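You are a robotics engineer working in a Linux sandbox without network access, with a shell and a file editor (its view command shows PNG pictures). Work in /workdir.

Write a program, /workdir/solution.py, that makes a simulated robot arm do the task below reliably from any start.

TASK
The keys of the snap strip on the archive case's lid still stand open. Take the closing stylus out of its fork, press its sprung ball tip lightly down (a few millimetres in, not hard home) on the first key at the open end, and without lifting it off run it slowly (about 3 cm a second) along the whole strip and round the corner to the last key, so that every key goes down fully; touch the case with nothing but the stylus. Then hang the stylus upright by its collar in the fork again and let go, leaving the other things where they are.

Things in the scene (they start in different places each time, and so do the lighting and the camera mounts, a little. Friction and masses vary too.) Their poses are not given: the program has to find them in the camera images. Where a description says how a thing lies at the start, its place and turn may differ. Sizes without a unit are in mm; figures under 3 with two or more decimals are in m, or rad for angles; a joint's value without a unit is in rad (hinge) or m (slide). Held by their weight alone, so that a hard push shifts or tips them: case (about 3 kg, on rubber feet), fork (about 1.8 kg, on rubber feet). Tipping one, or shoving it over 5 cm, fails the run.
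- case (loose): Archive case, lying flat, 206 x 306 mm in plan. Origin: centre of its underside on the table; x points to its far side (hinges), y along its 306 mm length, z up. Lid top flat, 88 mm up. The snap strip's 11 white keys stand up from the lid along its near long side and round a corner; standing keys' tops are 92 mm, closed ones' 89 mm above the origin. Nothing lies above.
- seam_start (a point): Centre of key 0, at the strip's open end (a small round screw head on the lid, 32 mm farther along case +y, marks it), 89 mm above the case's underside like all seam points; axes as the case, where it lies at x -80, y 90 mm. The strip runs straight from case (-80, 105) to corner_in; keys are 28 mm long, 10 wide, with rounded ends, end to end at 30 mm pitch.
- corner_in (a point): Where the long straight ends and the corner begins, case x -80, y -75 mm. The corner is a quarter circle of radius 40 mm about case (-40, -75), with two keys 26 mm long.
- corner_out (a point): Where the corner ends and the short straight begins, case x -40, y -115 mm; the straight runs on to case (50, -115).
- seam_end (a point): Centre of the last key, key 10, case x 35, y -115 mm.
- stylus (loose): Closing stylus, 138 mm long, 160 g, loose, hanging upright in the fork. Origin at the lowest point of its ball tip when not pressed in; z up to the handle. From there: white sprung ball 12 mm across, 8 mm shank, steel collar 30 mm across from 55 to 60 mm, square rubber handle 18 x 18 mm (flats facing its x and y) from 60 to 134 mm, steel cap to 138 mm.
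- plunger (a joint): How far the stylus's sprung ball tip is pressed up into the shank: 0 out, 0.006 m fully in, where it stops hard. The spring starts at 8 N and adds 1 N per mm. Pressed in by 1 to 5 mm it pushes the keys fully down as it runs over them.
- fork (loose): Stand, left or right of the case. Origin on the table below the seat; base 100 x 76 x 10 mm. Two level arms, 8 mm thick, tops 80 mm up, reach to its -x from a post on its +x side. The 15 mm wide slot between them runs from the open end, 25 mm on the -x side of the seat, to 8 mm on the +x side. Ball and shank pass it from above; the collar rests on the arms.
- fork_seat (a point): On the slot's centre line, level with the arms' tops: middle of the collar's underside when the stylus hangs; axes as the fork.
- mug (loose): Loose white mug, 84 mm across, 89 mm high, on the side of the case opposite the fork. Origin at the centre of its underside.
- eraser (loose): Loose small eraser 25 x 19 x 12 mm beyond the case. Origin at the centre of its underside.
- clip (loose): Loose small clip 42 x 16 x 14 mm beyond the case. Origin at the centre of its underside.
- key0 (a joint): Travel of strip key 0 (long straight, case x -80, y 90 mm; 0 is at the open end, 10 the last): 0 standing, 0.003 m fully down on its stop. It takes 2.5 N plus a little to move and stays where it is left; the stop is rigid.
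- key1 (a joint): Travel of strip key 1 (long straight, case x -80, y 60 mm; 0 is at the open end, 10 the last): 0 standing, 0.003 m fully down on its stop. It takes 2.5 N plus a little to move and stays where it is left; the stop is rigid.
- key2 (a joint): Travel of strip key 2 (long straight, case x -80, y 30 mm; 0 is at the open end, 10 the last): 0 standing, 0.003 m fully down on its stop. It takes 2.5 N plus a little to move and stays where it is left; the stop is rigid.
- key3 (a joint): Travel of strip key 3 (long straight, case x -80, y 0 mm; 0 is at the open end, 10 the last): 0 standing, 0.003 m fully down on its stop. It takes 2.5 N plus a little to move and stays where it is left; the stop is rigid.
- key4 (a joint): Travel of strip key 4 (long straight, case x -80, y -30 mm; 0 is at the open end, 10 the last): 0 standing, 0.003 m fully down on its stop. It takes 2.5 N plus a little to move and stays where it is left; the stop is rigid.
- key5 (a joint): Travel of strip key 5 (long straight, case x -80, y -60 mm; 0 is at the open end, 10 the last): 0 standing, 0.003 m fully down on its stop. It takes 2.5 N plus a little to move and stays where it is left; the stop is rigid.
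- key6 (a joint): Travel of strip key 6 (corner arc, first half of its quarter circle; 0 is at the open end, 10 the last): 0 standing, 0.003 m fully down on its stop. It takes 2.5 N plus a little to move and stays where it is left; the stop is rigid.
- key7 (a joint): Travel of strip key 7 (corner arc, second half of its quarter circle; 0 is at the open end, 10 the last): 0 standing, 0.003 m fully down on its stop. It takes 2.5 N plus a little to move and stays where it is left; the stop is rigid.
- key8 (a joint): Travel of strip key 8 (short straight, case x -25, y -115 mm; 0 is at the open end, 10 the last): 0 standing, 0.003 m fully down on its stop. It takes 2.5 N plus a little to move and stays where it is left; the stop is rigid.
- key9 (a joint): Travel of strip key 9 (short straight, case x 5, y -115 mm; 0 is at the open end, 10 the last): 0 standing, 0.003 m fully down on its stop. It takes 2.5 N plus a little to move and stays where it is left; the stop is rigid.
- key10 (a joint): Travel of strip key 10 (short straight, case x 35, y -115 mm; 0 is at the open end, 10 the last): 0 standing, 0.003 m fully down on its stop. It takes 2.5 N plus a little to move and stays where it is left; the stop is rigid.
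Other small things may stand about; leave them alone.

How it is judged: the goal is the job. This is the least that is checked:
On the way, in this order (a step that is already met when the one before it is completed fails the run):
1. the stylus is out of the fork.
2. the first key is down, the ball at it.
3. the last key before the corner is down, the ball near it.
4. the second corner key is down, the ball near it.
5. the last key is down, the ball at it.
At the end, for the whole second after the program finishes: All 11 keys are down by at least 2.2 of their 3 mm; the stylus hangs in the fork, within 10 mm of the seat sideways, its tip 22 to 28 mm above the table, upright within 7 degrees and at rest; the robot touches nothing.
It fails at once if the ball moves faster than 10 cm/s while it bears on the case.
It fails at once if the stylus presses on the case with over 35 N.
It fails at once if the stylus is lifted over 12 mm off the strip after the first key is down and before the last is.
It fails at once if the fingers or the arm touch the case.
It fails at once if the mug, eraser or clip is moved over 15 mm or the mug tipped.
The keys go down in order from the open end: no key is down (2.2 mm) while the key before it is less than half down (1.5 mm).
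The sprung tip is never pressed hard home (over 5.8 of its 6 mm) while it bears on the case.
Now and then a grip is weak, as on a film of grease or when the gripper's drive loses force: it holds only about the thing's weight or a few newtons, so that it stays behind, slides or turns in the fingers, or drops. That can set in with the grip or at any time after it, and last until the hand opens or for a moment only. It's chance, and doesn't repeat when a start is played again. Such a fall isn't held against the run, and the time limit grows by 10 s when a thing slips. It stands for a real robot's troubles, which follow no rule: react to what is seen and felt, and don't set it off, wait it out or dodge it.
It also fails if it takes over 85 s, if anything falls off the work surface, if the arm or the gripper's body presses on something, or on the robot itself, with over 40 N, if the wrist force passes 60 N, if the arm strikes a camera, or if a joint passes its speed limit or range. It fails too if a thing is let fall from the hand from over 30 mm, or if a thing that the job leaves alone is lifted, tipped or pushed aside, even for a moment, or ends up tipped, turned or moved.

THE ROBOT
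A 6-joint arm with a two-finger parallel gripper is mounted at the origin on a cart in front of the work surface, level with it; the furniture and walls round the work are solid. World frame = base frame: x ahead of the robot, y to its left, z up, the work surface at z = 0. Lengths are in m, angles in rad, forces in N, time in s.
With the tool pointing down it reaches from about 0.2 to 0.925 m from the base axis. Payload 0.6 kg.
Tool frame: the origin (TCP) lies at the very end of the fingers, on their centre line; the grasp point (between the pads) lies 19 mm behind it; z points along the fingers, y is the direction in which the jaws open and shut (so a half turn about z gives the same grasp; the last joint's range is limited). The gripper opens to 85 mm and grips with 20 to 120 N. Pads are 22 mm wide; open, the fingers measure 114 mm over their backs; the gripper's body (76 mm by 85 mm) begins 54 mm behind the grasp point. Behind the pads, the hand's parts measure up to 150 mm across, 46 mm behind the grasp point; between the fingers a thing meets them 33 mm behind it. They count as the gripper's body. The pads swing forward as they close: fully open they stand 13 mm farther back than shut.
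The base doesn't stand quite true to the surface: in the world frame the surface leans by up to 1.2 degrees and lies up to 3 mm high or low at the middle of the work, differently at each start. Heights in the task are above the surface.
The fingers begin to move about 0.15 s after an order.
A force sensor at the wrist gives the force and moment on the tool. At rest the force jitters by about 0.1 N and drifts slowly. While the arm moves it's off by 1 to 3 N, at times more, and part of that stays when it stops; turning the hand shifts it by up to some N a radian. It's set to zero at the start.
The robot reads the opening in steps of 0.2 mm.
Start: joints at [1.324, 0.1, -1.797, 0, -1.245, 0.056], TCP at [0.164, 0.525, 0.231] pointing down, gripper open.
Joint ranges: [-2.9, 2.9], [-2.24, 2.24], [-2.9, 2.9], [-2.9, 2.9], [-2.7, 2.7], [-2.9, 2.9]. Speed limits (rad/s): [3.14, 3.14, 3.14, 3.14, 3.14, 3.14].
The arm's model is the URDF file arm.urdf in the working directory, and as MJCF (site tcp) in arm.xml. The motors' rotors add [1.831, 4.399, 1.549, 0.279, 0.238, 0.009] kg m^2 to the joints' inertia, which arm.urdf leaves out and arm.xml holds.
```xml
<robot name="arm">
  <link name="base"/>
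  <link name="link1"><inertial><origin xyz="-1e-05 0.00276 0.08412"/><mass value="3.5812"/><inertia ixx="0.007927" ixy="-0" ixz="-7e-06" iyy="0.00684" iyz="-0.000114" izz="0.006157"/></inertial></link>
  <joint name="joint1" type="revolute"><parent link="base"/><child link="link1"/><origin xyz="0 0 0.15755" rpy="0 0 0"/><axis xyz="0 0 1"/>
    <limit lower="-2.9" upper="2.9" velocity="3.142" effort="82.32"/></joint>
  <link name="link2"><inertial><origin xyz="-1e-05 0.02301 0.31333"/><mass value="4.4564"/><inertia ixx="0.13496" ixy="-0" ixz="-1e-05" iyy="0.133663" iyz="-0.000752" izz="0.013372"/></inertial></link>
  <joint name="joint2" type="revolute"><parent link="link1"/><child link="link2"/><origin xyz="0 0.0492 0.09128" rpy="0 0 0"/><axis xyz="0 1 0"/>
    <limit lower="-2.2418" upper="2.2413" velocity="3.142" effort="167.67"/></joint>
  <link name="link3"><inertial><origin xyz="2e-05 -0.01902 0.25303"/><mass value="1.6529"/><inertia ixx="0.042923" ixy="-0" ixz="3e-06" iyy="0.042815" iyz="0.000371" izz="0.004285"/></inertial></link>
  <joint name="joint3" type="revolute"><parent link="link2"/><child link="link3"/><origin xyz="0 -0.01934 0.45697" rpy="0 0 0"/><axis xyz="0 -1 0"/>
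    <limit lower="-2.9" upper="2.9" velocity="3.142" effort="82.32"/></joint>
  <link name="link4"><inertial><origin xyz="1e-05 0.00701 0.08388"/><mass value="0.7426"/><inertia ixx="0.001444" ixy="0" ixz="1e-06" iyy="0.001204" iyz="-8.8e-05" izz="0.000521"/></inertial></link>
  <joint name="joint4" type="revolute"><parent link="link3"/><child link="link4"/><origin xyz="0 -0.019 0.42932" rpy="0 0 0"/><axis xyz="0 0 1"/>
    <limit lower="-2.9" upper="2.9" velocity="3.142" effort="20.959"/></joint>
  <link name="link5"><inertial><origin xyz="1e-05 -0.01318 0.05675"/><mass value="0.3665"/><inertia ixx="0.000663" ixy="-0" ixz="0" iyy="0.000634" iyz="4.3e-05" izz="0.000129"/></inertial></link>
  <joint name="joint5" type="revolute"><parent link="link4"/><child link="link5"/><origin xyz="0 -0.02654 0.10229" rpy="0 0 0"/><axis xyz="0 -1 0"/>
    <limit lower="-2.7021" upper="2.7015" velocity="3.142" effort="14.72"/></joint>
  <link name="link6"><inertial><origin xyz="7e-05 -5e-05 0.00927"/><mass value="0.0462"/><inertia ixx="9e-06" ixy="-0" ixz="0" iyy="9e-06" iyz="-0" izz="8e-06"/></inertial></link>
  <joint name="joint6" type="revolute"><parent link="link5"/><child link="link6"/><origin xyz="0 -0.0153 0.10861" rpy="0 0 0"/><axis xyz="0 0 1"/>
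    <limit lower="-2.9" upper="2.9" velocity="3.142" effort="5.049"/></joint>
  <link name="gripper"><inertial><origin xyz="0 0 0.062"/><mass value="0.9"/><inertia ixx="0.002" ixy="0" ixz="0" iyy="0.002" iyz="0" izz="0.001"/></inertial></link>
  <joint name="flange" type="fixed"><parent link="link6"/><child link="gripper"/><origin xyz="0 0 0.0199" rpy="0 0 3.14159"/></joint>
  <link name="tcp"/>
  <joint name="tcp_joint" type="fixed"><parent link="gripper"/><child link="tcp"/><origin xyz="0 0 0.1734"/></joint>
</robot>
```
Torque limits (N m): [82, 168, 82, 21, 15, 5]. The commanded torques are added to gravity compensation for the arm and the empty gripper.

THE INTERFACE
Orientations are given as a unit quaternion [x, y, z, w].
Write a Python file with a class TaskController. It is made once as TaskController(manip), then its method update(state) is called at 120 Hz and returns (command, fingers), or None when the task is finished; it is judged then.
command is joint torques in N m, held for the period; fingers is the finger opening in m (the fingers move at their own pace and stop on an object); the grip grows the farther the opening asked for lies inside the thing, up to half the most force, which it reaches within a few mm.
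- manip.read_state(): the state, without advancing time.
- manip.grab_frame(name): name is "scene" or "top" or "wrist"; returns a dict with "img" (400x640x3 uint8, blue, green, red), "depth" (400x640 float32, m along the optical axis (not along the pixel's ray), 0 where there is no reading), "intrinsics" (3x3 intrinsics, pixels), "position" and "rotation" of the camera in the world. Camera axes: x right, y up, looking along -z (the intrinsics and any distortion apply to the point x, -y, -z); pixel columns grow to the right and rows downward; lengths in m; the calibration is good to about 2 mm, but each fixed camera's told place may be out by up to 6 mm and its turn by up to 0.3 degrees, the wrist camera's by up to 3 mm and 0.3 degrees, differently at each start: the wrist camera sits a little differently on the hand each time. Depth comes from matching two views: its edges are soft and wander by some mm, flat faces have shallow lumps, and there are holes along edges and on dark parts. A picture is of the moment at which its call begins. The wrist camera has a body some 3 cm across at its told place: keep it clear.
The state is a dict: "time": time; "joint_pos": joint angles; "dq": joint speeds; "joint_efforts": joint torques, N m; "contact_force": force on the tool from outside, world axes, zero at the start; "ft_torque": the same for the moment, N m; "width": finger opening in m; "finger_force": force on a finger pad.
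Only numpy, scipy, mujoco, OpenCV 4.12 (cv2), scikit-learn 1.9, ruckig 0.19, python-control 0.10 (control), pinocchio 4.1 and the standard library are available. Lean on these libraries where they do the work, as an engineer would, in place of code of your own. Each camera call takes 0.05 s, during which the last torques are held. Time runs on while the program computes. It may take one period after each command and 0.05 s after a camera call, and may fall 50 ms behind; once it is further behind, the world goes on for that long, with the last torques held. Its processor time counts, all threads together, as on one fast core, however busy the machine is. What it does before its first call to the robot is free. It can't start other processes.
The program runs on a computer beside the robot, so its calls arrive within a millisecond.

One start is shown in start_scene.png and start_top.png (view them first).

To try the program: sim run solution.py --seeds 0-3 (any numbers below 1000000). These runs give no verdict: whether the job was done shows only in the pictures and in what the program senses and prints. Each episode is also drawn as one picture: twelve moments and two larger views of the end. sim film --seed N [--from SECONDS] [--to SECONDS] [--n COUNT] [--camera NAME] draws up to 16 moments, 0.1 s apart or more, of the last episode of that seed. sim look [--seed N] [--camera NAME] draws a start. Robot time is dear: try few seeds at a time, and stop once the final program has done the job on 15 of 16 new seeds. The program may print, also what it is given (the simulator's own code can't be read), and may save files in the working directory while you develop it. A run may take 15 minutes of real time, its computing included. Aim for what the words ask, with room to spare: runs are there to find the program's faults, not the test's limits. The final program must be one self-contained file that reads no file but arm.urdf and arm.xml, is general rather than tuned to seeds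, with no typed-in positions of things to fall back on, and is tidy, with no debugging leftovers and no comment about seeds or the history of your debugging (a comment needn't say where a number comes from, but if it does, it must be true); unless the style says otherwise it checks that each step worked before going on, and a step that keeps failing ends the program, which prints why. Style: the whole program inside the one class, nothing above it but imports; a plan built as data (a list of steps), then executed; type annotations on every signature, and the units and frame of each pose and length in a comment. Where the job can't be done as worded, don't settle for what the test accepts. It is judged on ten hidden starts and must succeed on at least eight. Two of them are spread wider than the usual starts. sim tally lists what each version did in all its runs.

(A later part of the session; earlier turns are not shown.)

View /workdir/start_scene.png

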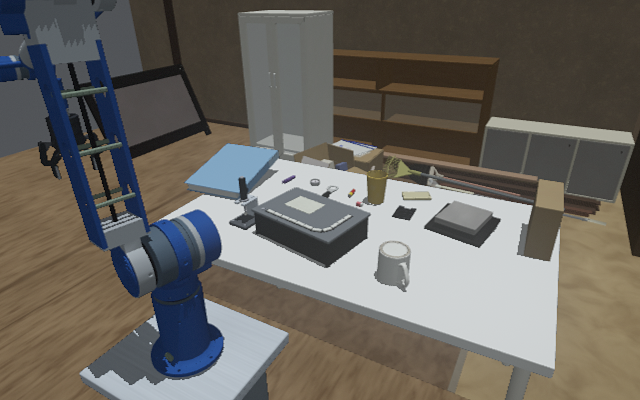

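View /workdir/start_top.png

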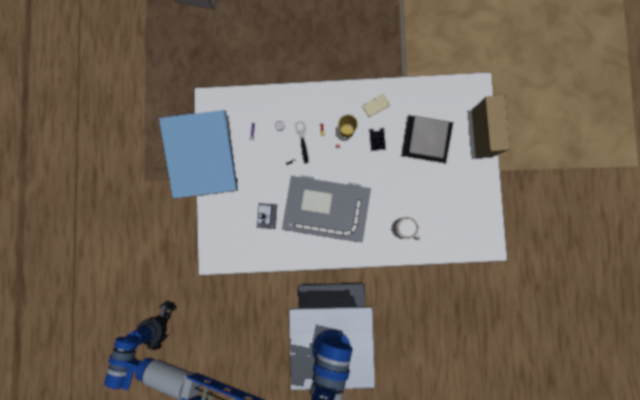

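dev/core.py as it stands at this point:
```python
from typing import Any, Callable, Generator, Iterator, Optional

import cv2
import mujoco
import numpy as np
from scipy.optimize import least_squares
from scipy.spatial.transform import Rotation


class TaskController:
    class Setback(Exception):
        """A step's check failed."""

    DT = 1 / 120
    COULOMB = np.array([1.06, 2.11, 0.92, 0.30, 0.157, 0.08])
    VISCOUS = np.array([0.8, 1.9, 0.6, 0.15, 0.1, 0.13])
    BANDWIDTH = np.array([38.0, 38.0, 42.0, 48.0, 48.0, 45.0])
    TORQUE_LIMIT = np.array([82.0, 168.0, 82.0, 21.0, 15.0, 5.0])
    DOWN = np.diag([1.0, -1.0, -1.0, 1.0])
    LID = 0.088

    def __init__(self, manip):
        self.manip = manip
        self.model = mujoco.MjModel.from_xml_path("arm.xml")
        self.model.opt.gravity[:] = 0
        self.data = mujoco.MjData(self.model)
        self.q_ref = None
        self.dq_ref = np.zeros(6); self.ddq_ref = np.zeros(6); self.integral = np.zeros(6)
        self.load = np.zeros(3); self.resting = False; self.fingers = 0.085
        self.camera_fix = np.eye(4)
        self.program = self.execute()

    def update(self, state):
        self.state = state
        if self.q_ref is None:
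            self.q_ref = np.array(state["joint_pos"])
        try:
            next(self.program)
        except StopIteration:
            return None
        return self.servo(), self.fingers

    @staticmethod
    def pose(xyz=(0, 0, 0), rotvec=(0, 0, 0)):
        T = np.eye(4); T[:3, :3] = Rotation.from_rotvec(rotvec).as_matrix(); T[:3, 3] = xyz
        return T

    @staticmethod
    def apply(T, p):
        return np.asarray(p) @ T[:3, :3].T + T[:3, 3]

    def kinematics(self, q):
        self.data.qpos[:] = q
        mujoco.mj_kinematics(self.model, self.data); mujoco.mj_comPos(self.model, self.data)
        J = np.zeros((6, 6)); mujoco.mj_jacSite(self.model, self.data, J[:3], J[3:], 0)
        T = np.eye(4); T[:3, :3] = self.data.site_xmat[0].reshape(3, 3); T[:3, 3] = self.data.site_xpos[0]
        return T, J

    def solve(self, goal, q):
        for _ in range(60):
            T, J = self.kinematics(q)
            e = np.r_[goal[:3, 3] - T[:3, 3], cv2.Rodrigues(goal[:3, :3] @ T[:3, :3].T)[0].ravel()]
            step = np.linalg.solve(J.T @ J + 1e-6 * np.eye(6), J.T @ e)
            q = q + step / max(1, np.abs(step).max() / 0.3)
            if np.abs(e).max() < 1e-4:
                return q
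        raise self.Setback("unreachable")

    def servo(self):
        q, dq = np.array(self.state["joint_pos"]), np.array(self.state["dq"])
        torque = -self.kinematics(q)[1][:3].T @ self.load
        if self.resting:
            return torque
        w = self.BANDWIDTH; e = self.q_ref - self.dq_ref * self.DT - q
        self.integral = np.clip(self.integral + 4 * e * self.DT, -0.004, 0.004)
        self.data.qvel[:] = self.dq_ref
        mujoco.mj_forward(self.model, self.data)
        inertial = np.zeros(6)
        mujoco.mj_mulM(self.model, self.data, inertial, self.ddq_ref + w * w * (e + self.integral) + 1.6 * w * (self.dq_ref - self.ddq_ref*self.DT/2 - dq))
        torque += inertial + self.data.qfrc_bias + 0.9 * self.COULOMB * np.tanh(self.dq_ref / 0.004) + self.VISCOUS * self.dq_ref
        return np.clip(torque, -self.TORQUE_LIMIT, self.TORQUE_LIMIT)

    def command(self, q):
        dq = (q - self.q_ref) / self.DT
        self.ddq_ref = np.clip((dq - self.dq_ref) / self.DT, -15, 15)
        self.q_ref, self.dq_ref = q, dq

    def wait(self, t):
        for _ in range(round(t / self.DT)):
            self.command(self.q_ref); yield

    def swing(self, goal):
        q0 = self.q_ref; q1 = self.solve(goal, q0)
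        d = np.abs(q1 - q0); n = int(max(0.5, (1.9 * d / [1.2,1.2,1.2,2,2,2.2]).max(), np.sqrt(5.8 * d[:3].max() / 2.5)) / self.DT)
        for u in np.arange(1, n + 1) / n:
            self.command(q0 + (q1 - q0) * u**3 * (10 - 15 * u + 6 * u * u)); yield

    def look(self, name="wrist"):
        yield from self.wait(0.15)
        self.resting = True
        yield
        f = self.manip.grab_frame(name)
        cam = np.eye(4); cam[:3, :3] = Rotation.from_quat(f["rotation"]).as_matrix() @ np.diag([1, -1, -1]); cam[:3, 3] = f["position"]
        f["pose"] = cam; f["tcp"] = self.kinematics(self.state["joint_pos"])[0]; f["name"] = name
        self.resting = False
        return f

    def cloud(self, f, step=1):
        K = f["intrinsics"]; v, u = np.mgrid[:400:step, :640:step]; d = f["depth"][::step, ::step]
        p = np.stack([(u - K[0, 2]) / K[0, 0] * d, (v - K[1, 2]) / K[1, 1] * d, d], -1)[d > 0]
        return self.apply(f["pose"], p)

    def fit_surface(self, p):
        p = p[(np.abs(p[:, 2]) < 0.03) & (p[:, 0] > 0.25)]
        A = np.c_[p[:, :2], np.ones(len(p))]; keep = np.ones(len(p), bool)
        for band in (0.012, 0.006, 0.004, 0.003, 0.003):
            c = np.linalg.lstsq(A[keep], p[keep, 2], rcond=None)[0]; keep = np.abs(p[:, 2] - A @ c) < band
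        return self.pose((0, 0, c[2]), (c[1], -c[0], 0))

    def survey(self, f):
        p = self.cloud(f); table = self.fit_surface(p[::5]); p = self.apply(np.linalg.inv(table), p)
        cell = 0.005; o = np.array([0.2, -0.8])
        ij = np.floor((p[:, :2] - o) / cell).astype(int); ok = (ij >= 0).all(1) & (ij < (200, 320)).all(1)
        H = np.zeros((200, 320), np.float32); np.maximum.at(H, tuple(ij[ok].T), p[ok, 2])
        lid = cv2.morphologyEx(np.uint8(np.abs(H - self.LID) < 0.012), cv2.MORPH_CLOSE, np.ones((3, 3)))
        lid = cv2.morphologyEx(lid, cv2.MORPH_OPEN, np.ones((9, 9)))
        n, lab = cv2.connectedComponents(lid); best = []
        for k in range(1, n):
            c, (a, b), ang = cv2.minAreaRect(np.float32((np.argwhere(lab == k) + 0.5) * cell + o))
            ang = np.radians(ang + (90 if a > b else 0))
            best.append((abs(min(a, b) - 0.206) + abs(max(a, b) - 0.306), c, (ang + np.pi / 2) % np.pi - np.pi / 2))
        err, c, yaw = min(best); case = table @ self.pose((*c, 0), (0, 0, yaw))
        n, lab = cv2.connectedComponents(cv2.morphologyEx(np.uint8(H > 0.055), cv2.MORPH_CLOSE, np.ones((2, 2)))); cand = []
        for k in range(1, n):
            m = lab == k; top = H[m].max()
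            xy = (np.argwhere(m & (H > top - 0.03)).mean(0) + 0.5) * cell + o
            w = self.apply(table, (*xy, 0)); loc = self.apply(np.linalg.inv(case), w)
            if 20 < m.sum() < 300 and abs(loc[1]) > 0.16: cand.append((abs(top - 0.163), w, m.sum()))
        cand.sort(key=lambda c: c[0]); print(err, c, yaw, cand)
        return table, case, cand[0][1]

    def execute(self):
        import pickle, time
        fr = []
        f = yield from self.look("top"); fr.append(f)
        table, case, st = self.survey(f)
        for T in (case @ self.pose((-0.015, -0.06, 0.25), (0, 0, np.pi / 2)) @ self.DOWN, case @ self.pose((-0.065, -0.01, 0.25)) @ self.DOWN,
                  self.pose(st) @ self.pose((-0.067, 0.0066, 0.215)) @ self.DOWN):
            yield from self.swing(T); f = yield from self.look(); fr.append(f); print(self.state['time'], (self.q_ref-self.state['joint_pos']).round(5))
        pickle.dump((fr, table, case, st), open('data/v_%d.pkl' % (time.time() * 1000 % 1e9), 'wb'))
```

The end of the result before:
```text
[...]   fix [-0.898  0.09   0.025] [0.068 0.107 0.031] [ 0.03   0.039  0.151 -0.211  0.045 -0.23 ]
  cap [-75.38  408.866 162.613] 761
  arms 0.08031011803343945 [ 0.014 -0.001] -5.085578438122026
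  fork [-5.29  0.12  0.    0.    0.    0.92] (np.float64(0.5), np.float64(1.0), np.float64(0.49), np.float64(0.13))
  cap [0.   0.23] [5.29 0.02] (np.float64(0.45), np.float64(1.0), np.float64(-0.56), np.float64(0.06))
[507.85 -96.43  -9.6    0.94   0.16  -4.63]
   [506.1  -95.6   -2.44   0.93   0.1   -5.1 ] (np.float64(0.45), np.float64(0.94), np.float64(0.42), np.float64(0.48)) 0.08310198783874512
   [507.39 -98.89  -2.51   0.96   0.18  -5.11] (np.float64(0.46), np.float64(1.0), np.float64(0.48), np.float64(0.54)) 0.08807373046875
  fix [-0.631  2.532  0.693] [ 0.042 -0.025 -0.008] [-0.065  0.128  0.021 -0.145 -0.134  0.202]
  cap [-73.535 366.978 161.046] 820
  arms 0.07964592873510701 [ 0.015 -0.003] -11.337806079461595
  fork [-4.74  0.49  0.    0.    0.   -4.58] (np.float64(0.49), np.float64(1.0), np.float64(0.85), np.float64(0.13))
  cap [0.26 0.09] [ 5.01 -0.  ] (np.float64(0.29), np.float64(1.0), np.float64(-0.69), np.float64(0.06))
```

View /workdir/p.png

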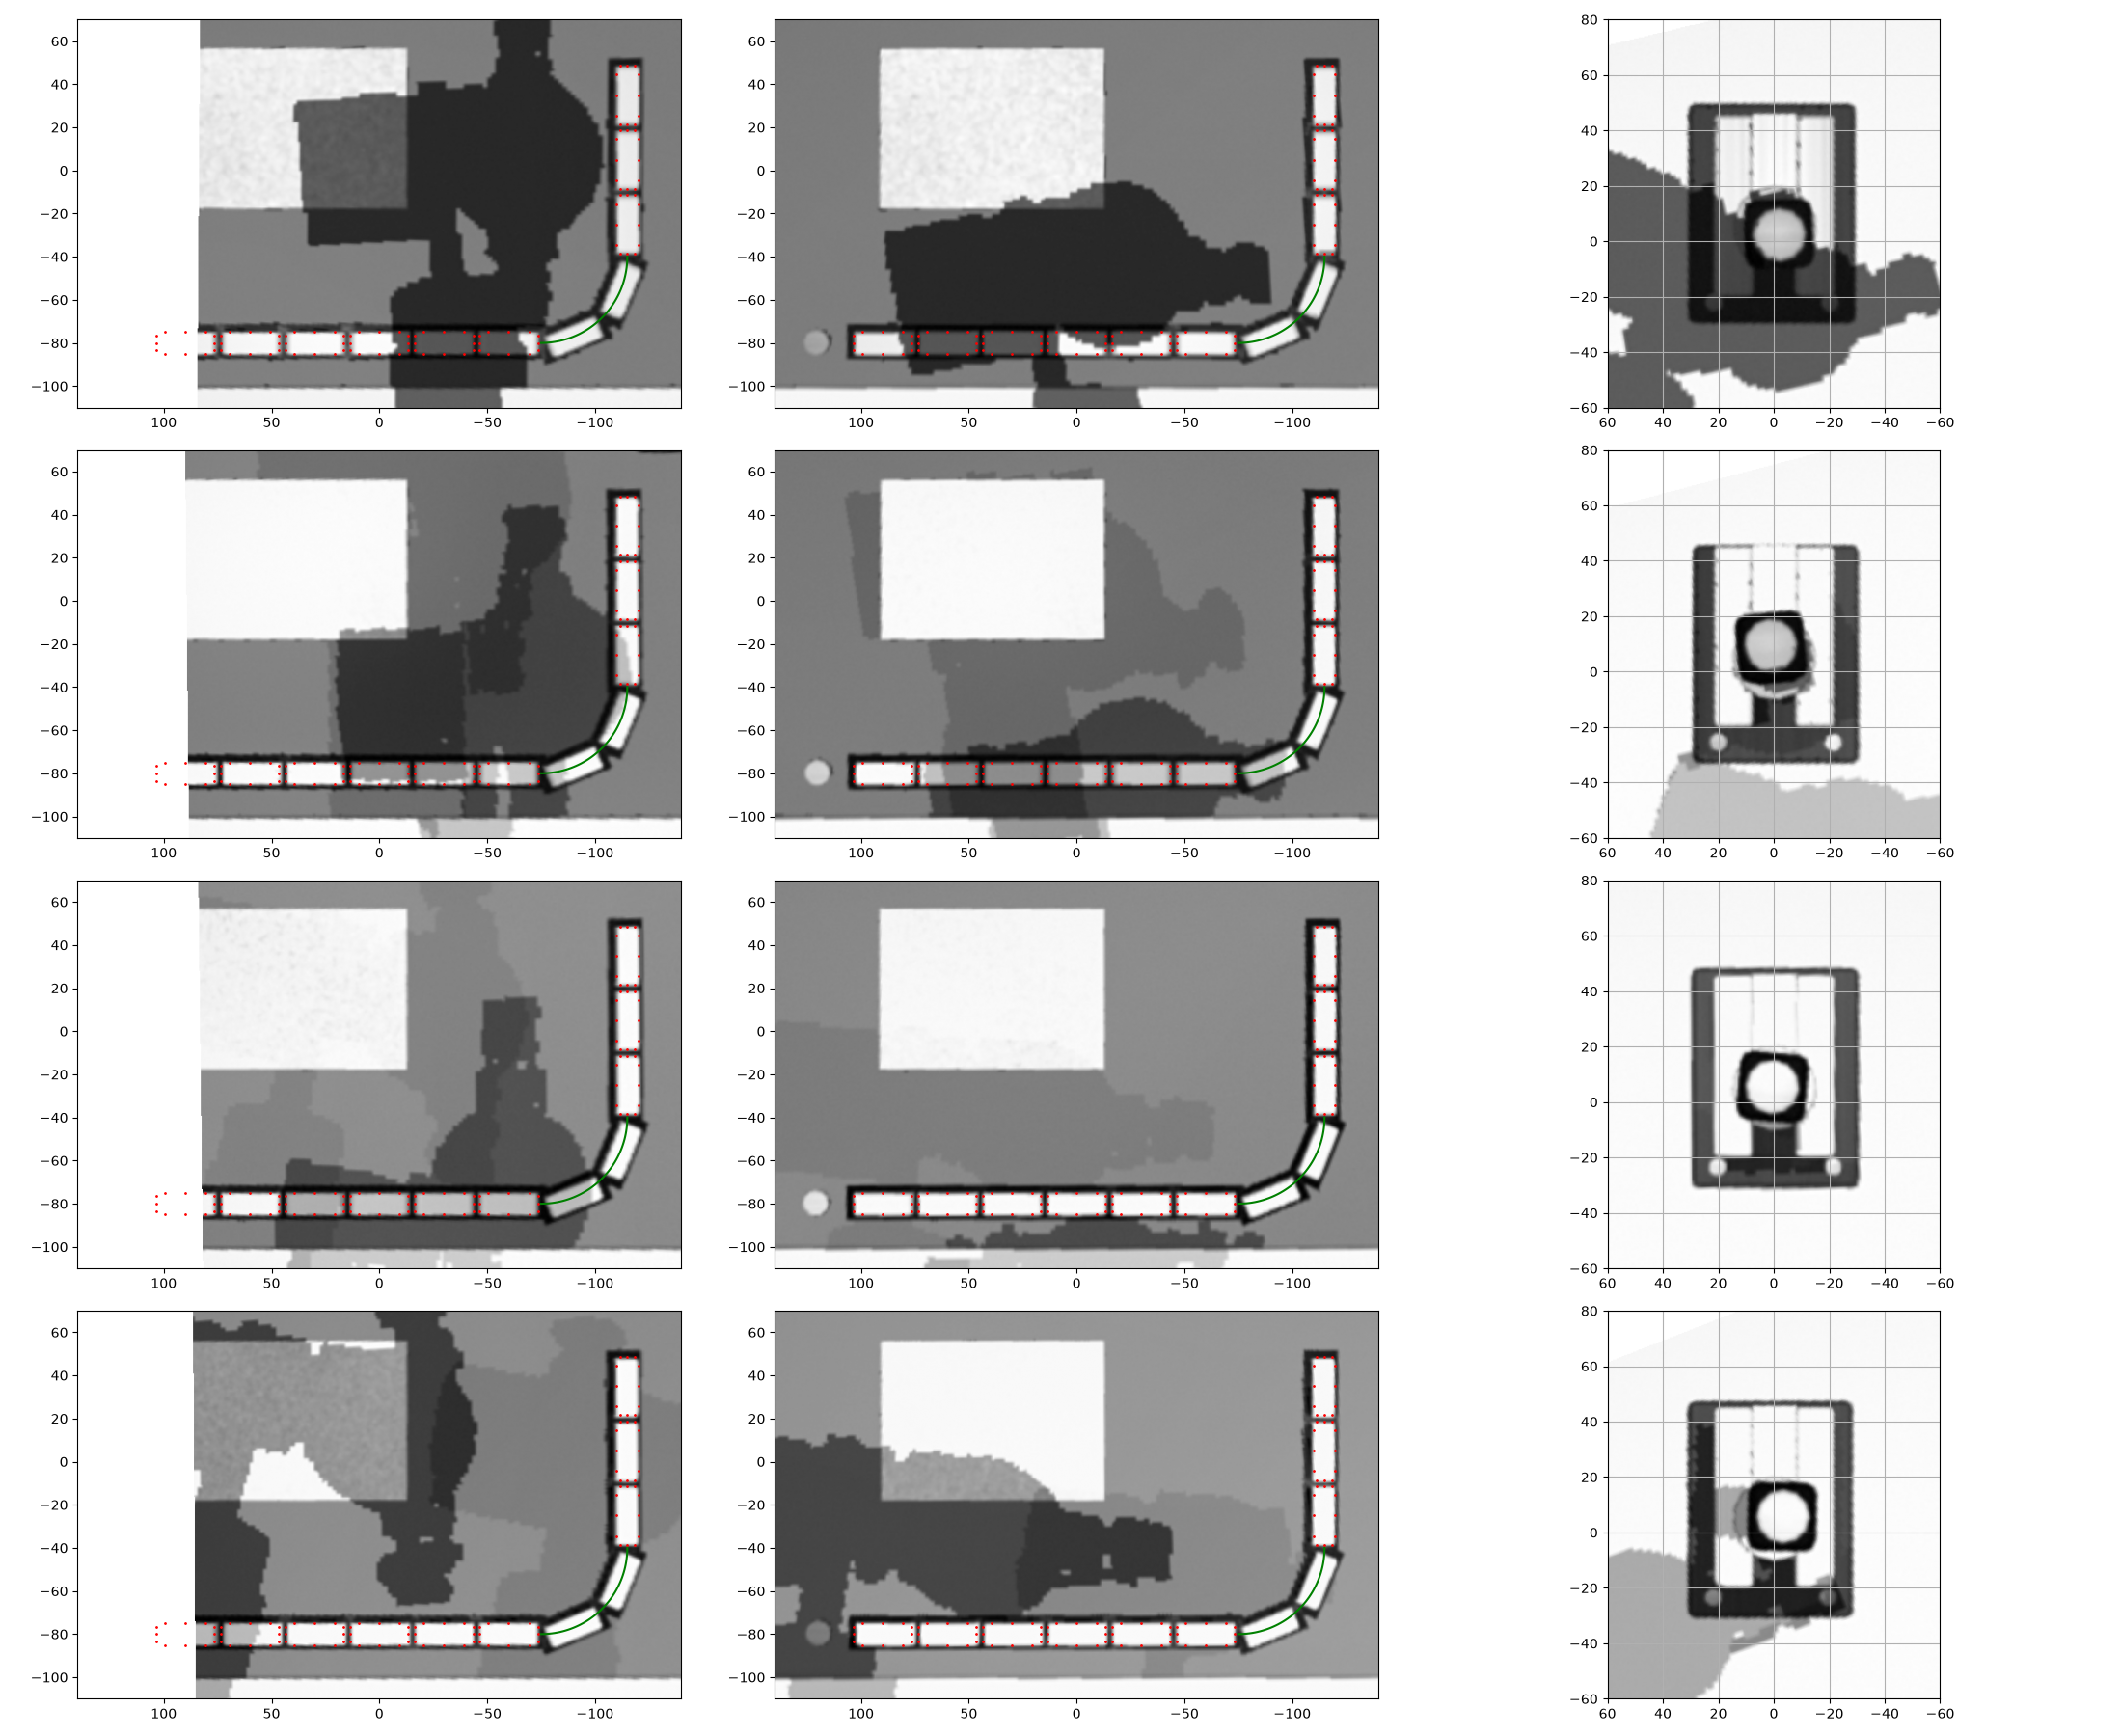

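```bash
cd /workdir; cat > dev/v1.py <<'E'
import sys; sys.path.insert(0,'/workdir/dev')
E
python - <<'E'
core=open('/workdir/dev/core.py').read()
vis=open('/workdir/dev/vis.py').read()
body=vis[vis.index("    KEYS="):vis.index("def show")]
core=core[:core.index("    def execute")]
core=core.replace("f[\"pose\"] = cam;","f[\"pose\"] = cam @ self.camera_fix if name=='wrist' else cam; f['t']=self.state['time']; self.frames.append(f);").replace("        self.program =","        self.frames=[]; self.log=[]; self.marks=[]\n        self.program =")
core=core.replace("        return self.servo(), self.fingers","""        tau=self.servo(); s=state
        self.log.append(np.r_[s['time'],s['joint_pos'],self.q_ref,tau,s['contact_force'],s['ft_torque'],s['width'],s['finger_force']])
        return tau, self.fingers""")
core+=body+'''
    def tcp(self): return self.kinematics(self.state['joint_pos'])[0]
    def track(self,T): self.command(self.solve(T,self.q_ref))
    def line(self,goal,speed=0.25):
        A=self.kinematics(self.q_ref)[0]; d=goal[:3,3]-A[:3,3]; r=cv2.Rodrigues(goal[:3,:3]@A[:3,:3].T)[0].ravel(); L=np.linalg.norm(d)
        n=int(max(.3,1.9*L/speed,np.sqrt(5.8*L/.8),1.9*np.linalg.norm(r)/1.6)/self.DT)
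        for u in np.arange(1,n+1)/n:
            s=u**3*(10-15*u+6*u*u); T=np.eye(4); T[:3,:3]=cv2.Rodrigues(r*s)[0]@A[:3,:3]; T[:3,3]=A[:3,3]+s*d
            self.track(T); yield
    def force(self,t=.2):
        F=[]
        for _ in self.wait(t): F.append(self.state['contact_force']); yield
        return np.mean(F,0)
    def touch(self,up,zero,level,travel,speed):
        T=self.kinematics(self.q_ref)[0]; d=0; f=0; v=0
        while d<travel:
            f+=.35*((self.state['contact_force']-zero)@up-f)
            if f>level: return True
            v=min(speed,v+.1*self.DT); d+=v*self.DT; self.track(self.pose(-up*d)@T); yield
        return False
    def strip(self,s):
        a=np.clip((s-.165)/.04,0,np.pi/2); x=-.04-.04*np.cos(a)+max(0,s-.165-.02*np.pi); y=-.075-.04*np.sin(a)+max(0,.165-s)
        u=np.clip((s-.155)/(.02+.02*np.pi),0,1)
        return self.pose((x,y,.089),(0,0,np.pi/2*u*u*(3-2*u)))
    def execute(self):
        import pickle,time
        try: yield from self.job()
        except self.Setback as e: print('setback',e)
        pickle.dump(dict(fr=self.frames,log=np.array(self.log),**self.out),open('data/r_%d.pkl'%(time.time()*1000%1e9),'wb'))
    def job(s):
        inv=np.linalg.inv; s.out={}
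        f=yield from s.look('top'); table,case,st=s.survey(f)
        O=np.vstack([s.box(*q,0.028,0.01,0.092,3) for q in s.KEYS]); Ts=[]; fs=[]
        for T in (case@s.pose((-0.015,-0.05,0.25),(0,0,np.pi/2))@s.DOWN, case@s.pose((-0.075,-0.01,0.25))@s.DOWN):
            yield from s.swing(T); f=yield from s.look(); fs.append(f)
            Ts.append(s.fit_outline(f,s.level(f,case,0),O,0.016,np.radians([-1.5,0,1.5])))
        def fixed(x,f): return f['pose']@s.pose(x[:3],x[3:])@inv(f['pose'])
        def res(x):
            A,B=[fixed(x,f)@T for f,T in zip(fs,Ts)]
            return np.r_[(s.apply(A,(-.05,-.03,.09))-s.apply(B,(-.05,-.03,.09)))/3e-4,cv2.Rodrigues(A[:3,:3]@B[:3,:3].T)[0].ravel()/1e-3,x[:3]/.002,x[3:]/.003]
        x=least_squares(res,np.zeros(6),x_scale=1e-3).x; s.camera_fix=s.pose(x[:3],x[3:]); case=fixed(x,fs[1])@Ts[1]; up=case[:3,2]
        yield from s.swing(s.pose(st)@s.pose((-0.067,0.0066,0.215))@s.DOWN); f=yield from s.look()
        p=s.apply(inv(case),s.cloud(f)); c=s.apply(inv(case),st); p=p[np.linalg.norm(p[:,:2]-c[:2],axis=1)<.08]
        c=np.median(p[abs(p[:,2]-.161)<.008],0)
        arms=p[(abs(p[:,2]-.08)<.005)&(np.linalg.norm(p[:,:2]-c[:2],axis=1)<.06)]; d=arms[:,:2].mean(0)-c[:2]; yaw=np.arctan2(d[1],d[0])
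        O=s.box(0.005,0,0,.1,.076,.01,12); O[:,3:]*=-1
        fork=s.fit_outline(f,case@s.pose((*c[:2],np.median(arms[:,2])-.08),(0,0,yaw)),O,0.005,np.radians(np.arange(-14,15,2)))
        s.out=dict(case=case,fork=fork,fix=s.camera_fix)
        G=s.pose((0,0,.09))@s.DOWN; s.fingers=.045
        yield from s.line(fork@s.pose((0,0,.025+.065))@G)
        yield from s.line(fork@s.pose((0,0,.025))@G,.15)
        z0=yield from s.force(); s.fingers=0.008
        yield from s.wait(.7); yield from s.look()
        s.load=np.array([0,0,-1.57])
        yield from s.line(fork@s.pose((0,0,.035))@G); z1=yield from s.force(.3); print('weight',z1-z0,s.state['width'],s.state['finger_force'])
        yield from s.line(fork@s.pose((0,0,.115))@G); yield from s.look()
        yield from s.line(case@s.strip(0)@s.pose((0,0,.026))@G,.35)
        yield from s.line(case@s.strip(0)@s.pose((0,0,.008))@G); yield from s.look()
        if s.state['width']<.012: raise s.Setback('lost')
        zero=yield from s.force()
        ok=yield from s.touch(up,zero,6.5,.016,.008)
        z=(inv(case@s.strip(0))@s.tcp()@inv(G))[2,3]; print('touch',ok,z)
        if not ok: yield from s.look(); raise s.Setback('no touch')
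        s.load=s.load+up*9
        yield from s.line(case@s.strip(0)@s.pose((0,0,z-.003))@G); s.load=s.load+2*up; F=yield from s.force(); print('press',F-zero)
        yield from s.look()
        L=.165+.02*np.pi+.075; d=0; v=0
        while d<L:
            v=min(.03,v+.1*s.DT,np.sqrt(.2*(L-d))+1e-3); d+=v*s.DT; s.track(case@s.strip(d)@s.pose((0,0,z-.003))@G); yield
        F=yield from s.force(.3); yield from s.look(); s.load=np.array([0,0,-1.57])
        yield from s.line(case@s.strip(L)@s.pose((0,0,.026))@G,.08); F2=yield from s.force(.3); print('end',F-zero,F-F2); yield from s.look()
        yield from s.line(fork@s.pose((0,0,.115))@G,.35); yield from s.look()
        if s.state['width']<.012: raise s.Setback('lost')
        yield from s.line(fork@s.pose((0,0,.030))@G,.1); zero=yield from s.force()
        ok=yield from s.touch(up,zero,2.,.012,.008); print('hang',ok,(inv(fork)@s.tcp()@inv(G))[:3,3])
        s.fingers=.05; s.load=np.zeros(3); yield from s.wait(.6)
        yield from s.line(fork@s.pose((0,0,.1))@G); s.fingers=.085
        yield from s.line(fork@s.pose((-.067,.0066,.215))@s.DOWN); yield from s.look()
        yield from s.swing(case@s.pose((-0.075,-0.01,0.25))@s.DOWN); yield from s.look()
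'''
open('/workdir/dev/v1.py','w').write(core.replace("; print(err, c, yaw, cand)",""))
E
sim run dev/v1.py --seeds 7-9
cat > dev/plot.py <<'E'
import pickle,glob,numpy as np,cv2,sys,os,mujoco
import matplotlib; matplotlib.use('Agg'); import matplotlib.pyplot as P
m=mujoco.MjModel.from_xml_path('arm.xml'); d=mujoco.MjData(m)
def fk(q):
    d.qpos[:]=q; mujoco.mj_kinematics(m,d); return d.site_xpos[0]+d.site_xmat[0].reshape(3,3)[:,2]*.09
fs=sys.argv[1:]; fig,a=P.subplots(4,len(fs),figsize=(8*len(fs) if len(fs)>1 else 18,13),squeeze=False,sharex='col')
for k,fn in enumerate(fs):
    D=pickle.load(open(fn,'rb')); L=D['log']; t=L[:,0]; C=D['case']
    p=np.array([fk(q) for q in L[:,1:7]]); r=np.array([fk(q) for q in L[:,7:13]])
    a[0,k].plot(t,L[:,19:22]); a[0,k].set_title(fn); a[1,k].plot(t[1:],(p[1:]-r[:-1])*1e3); a[1,k].set_ylim(-3,3)
    a[2,k].plot(t,((p-C[:3,3])@C[:3,2])*1e3); a[2,k].set_ylim(10,130); a[3,k].plot(t,L[:,25]*1e3,t,L[:,26])
    for x in a[:,k]: x.grid()
P.tight_layout(); P.savefig('p.png')
E
python dev/plot.py $(ls -t data/r_* | head -3)
```

View /workdir/p.png

```text
seed 7: ran (36.57 s)
  peaks (forces smoothed over 0.04 s; joint_speed as a share of its limit): {'wrist_N': 11.13, 'joint_speed': 0.65}
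  printed:
    weight [ 0.20710412  0.02404939 -1.74130643] 0.01729 58.479796797037125
    touch True 3.112287531839564e-05
    press [-0.24629166 -0.24387367 10.75174773]
    end [-2.67897123  1.54542523 11.26116074] [-2.9605046  -0.14930411 11.27484953]
    hang True [ 4.70709492e-05 -5.97592861e-05  2.52168202e-02]
seed 8: ran (37.99 s)
  peaks (forces smoothed over 0.04 s; joint_speed as a share of its limit): {'wrist_N': 10.92, 'joint_speed': 0.65}
  printed:
    weight [ 0.1455574   0.45447596 -1.99297826] 0.0171 58.4638237953186
    touch True -0.00031307876282353486
    press [-0.07497074  0.42566299 10.9089624 ]
    end [-0.4447051  -3.86422026 10.6175712 ] [-1.82587427 -0.04751192 10.93976142]
    hang True [ 5.58001866e-05 -8.15783394e-05  2.51720553e-02]
seed 9: ran (34.97 s)
  peaks (forces smoothed over 0.04 s; joint_speed as a share of its limit): {'wrist_N': 11.14, 'joint_speed': 0.65}
  printed:
    weight [-0.06565299  0.05653334 -2.23171902] 0.0171 58.46898078918457
    touch True -0.000223544973989645
    press [-0.08554196  0.26364744 10.97202348]
    end [-6.29086327e-03  1.71871799e+00  1.06489578e+01] [-1.24645232 -0.08270774 10.5670436 ]
    hang True [9.55409628e-05 2.21600997e-05 2.51746870e-02]
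seed 7 drawn, picture: /workdir/pics/film_9_7.png
seed 8 drawn, picture: /workdir/pics/film_9_8.png
seed 9 drawn, picture: /workdir/pics/film_9_9.png
3 run
```

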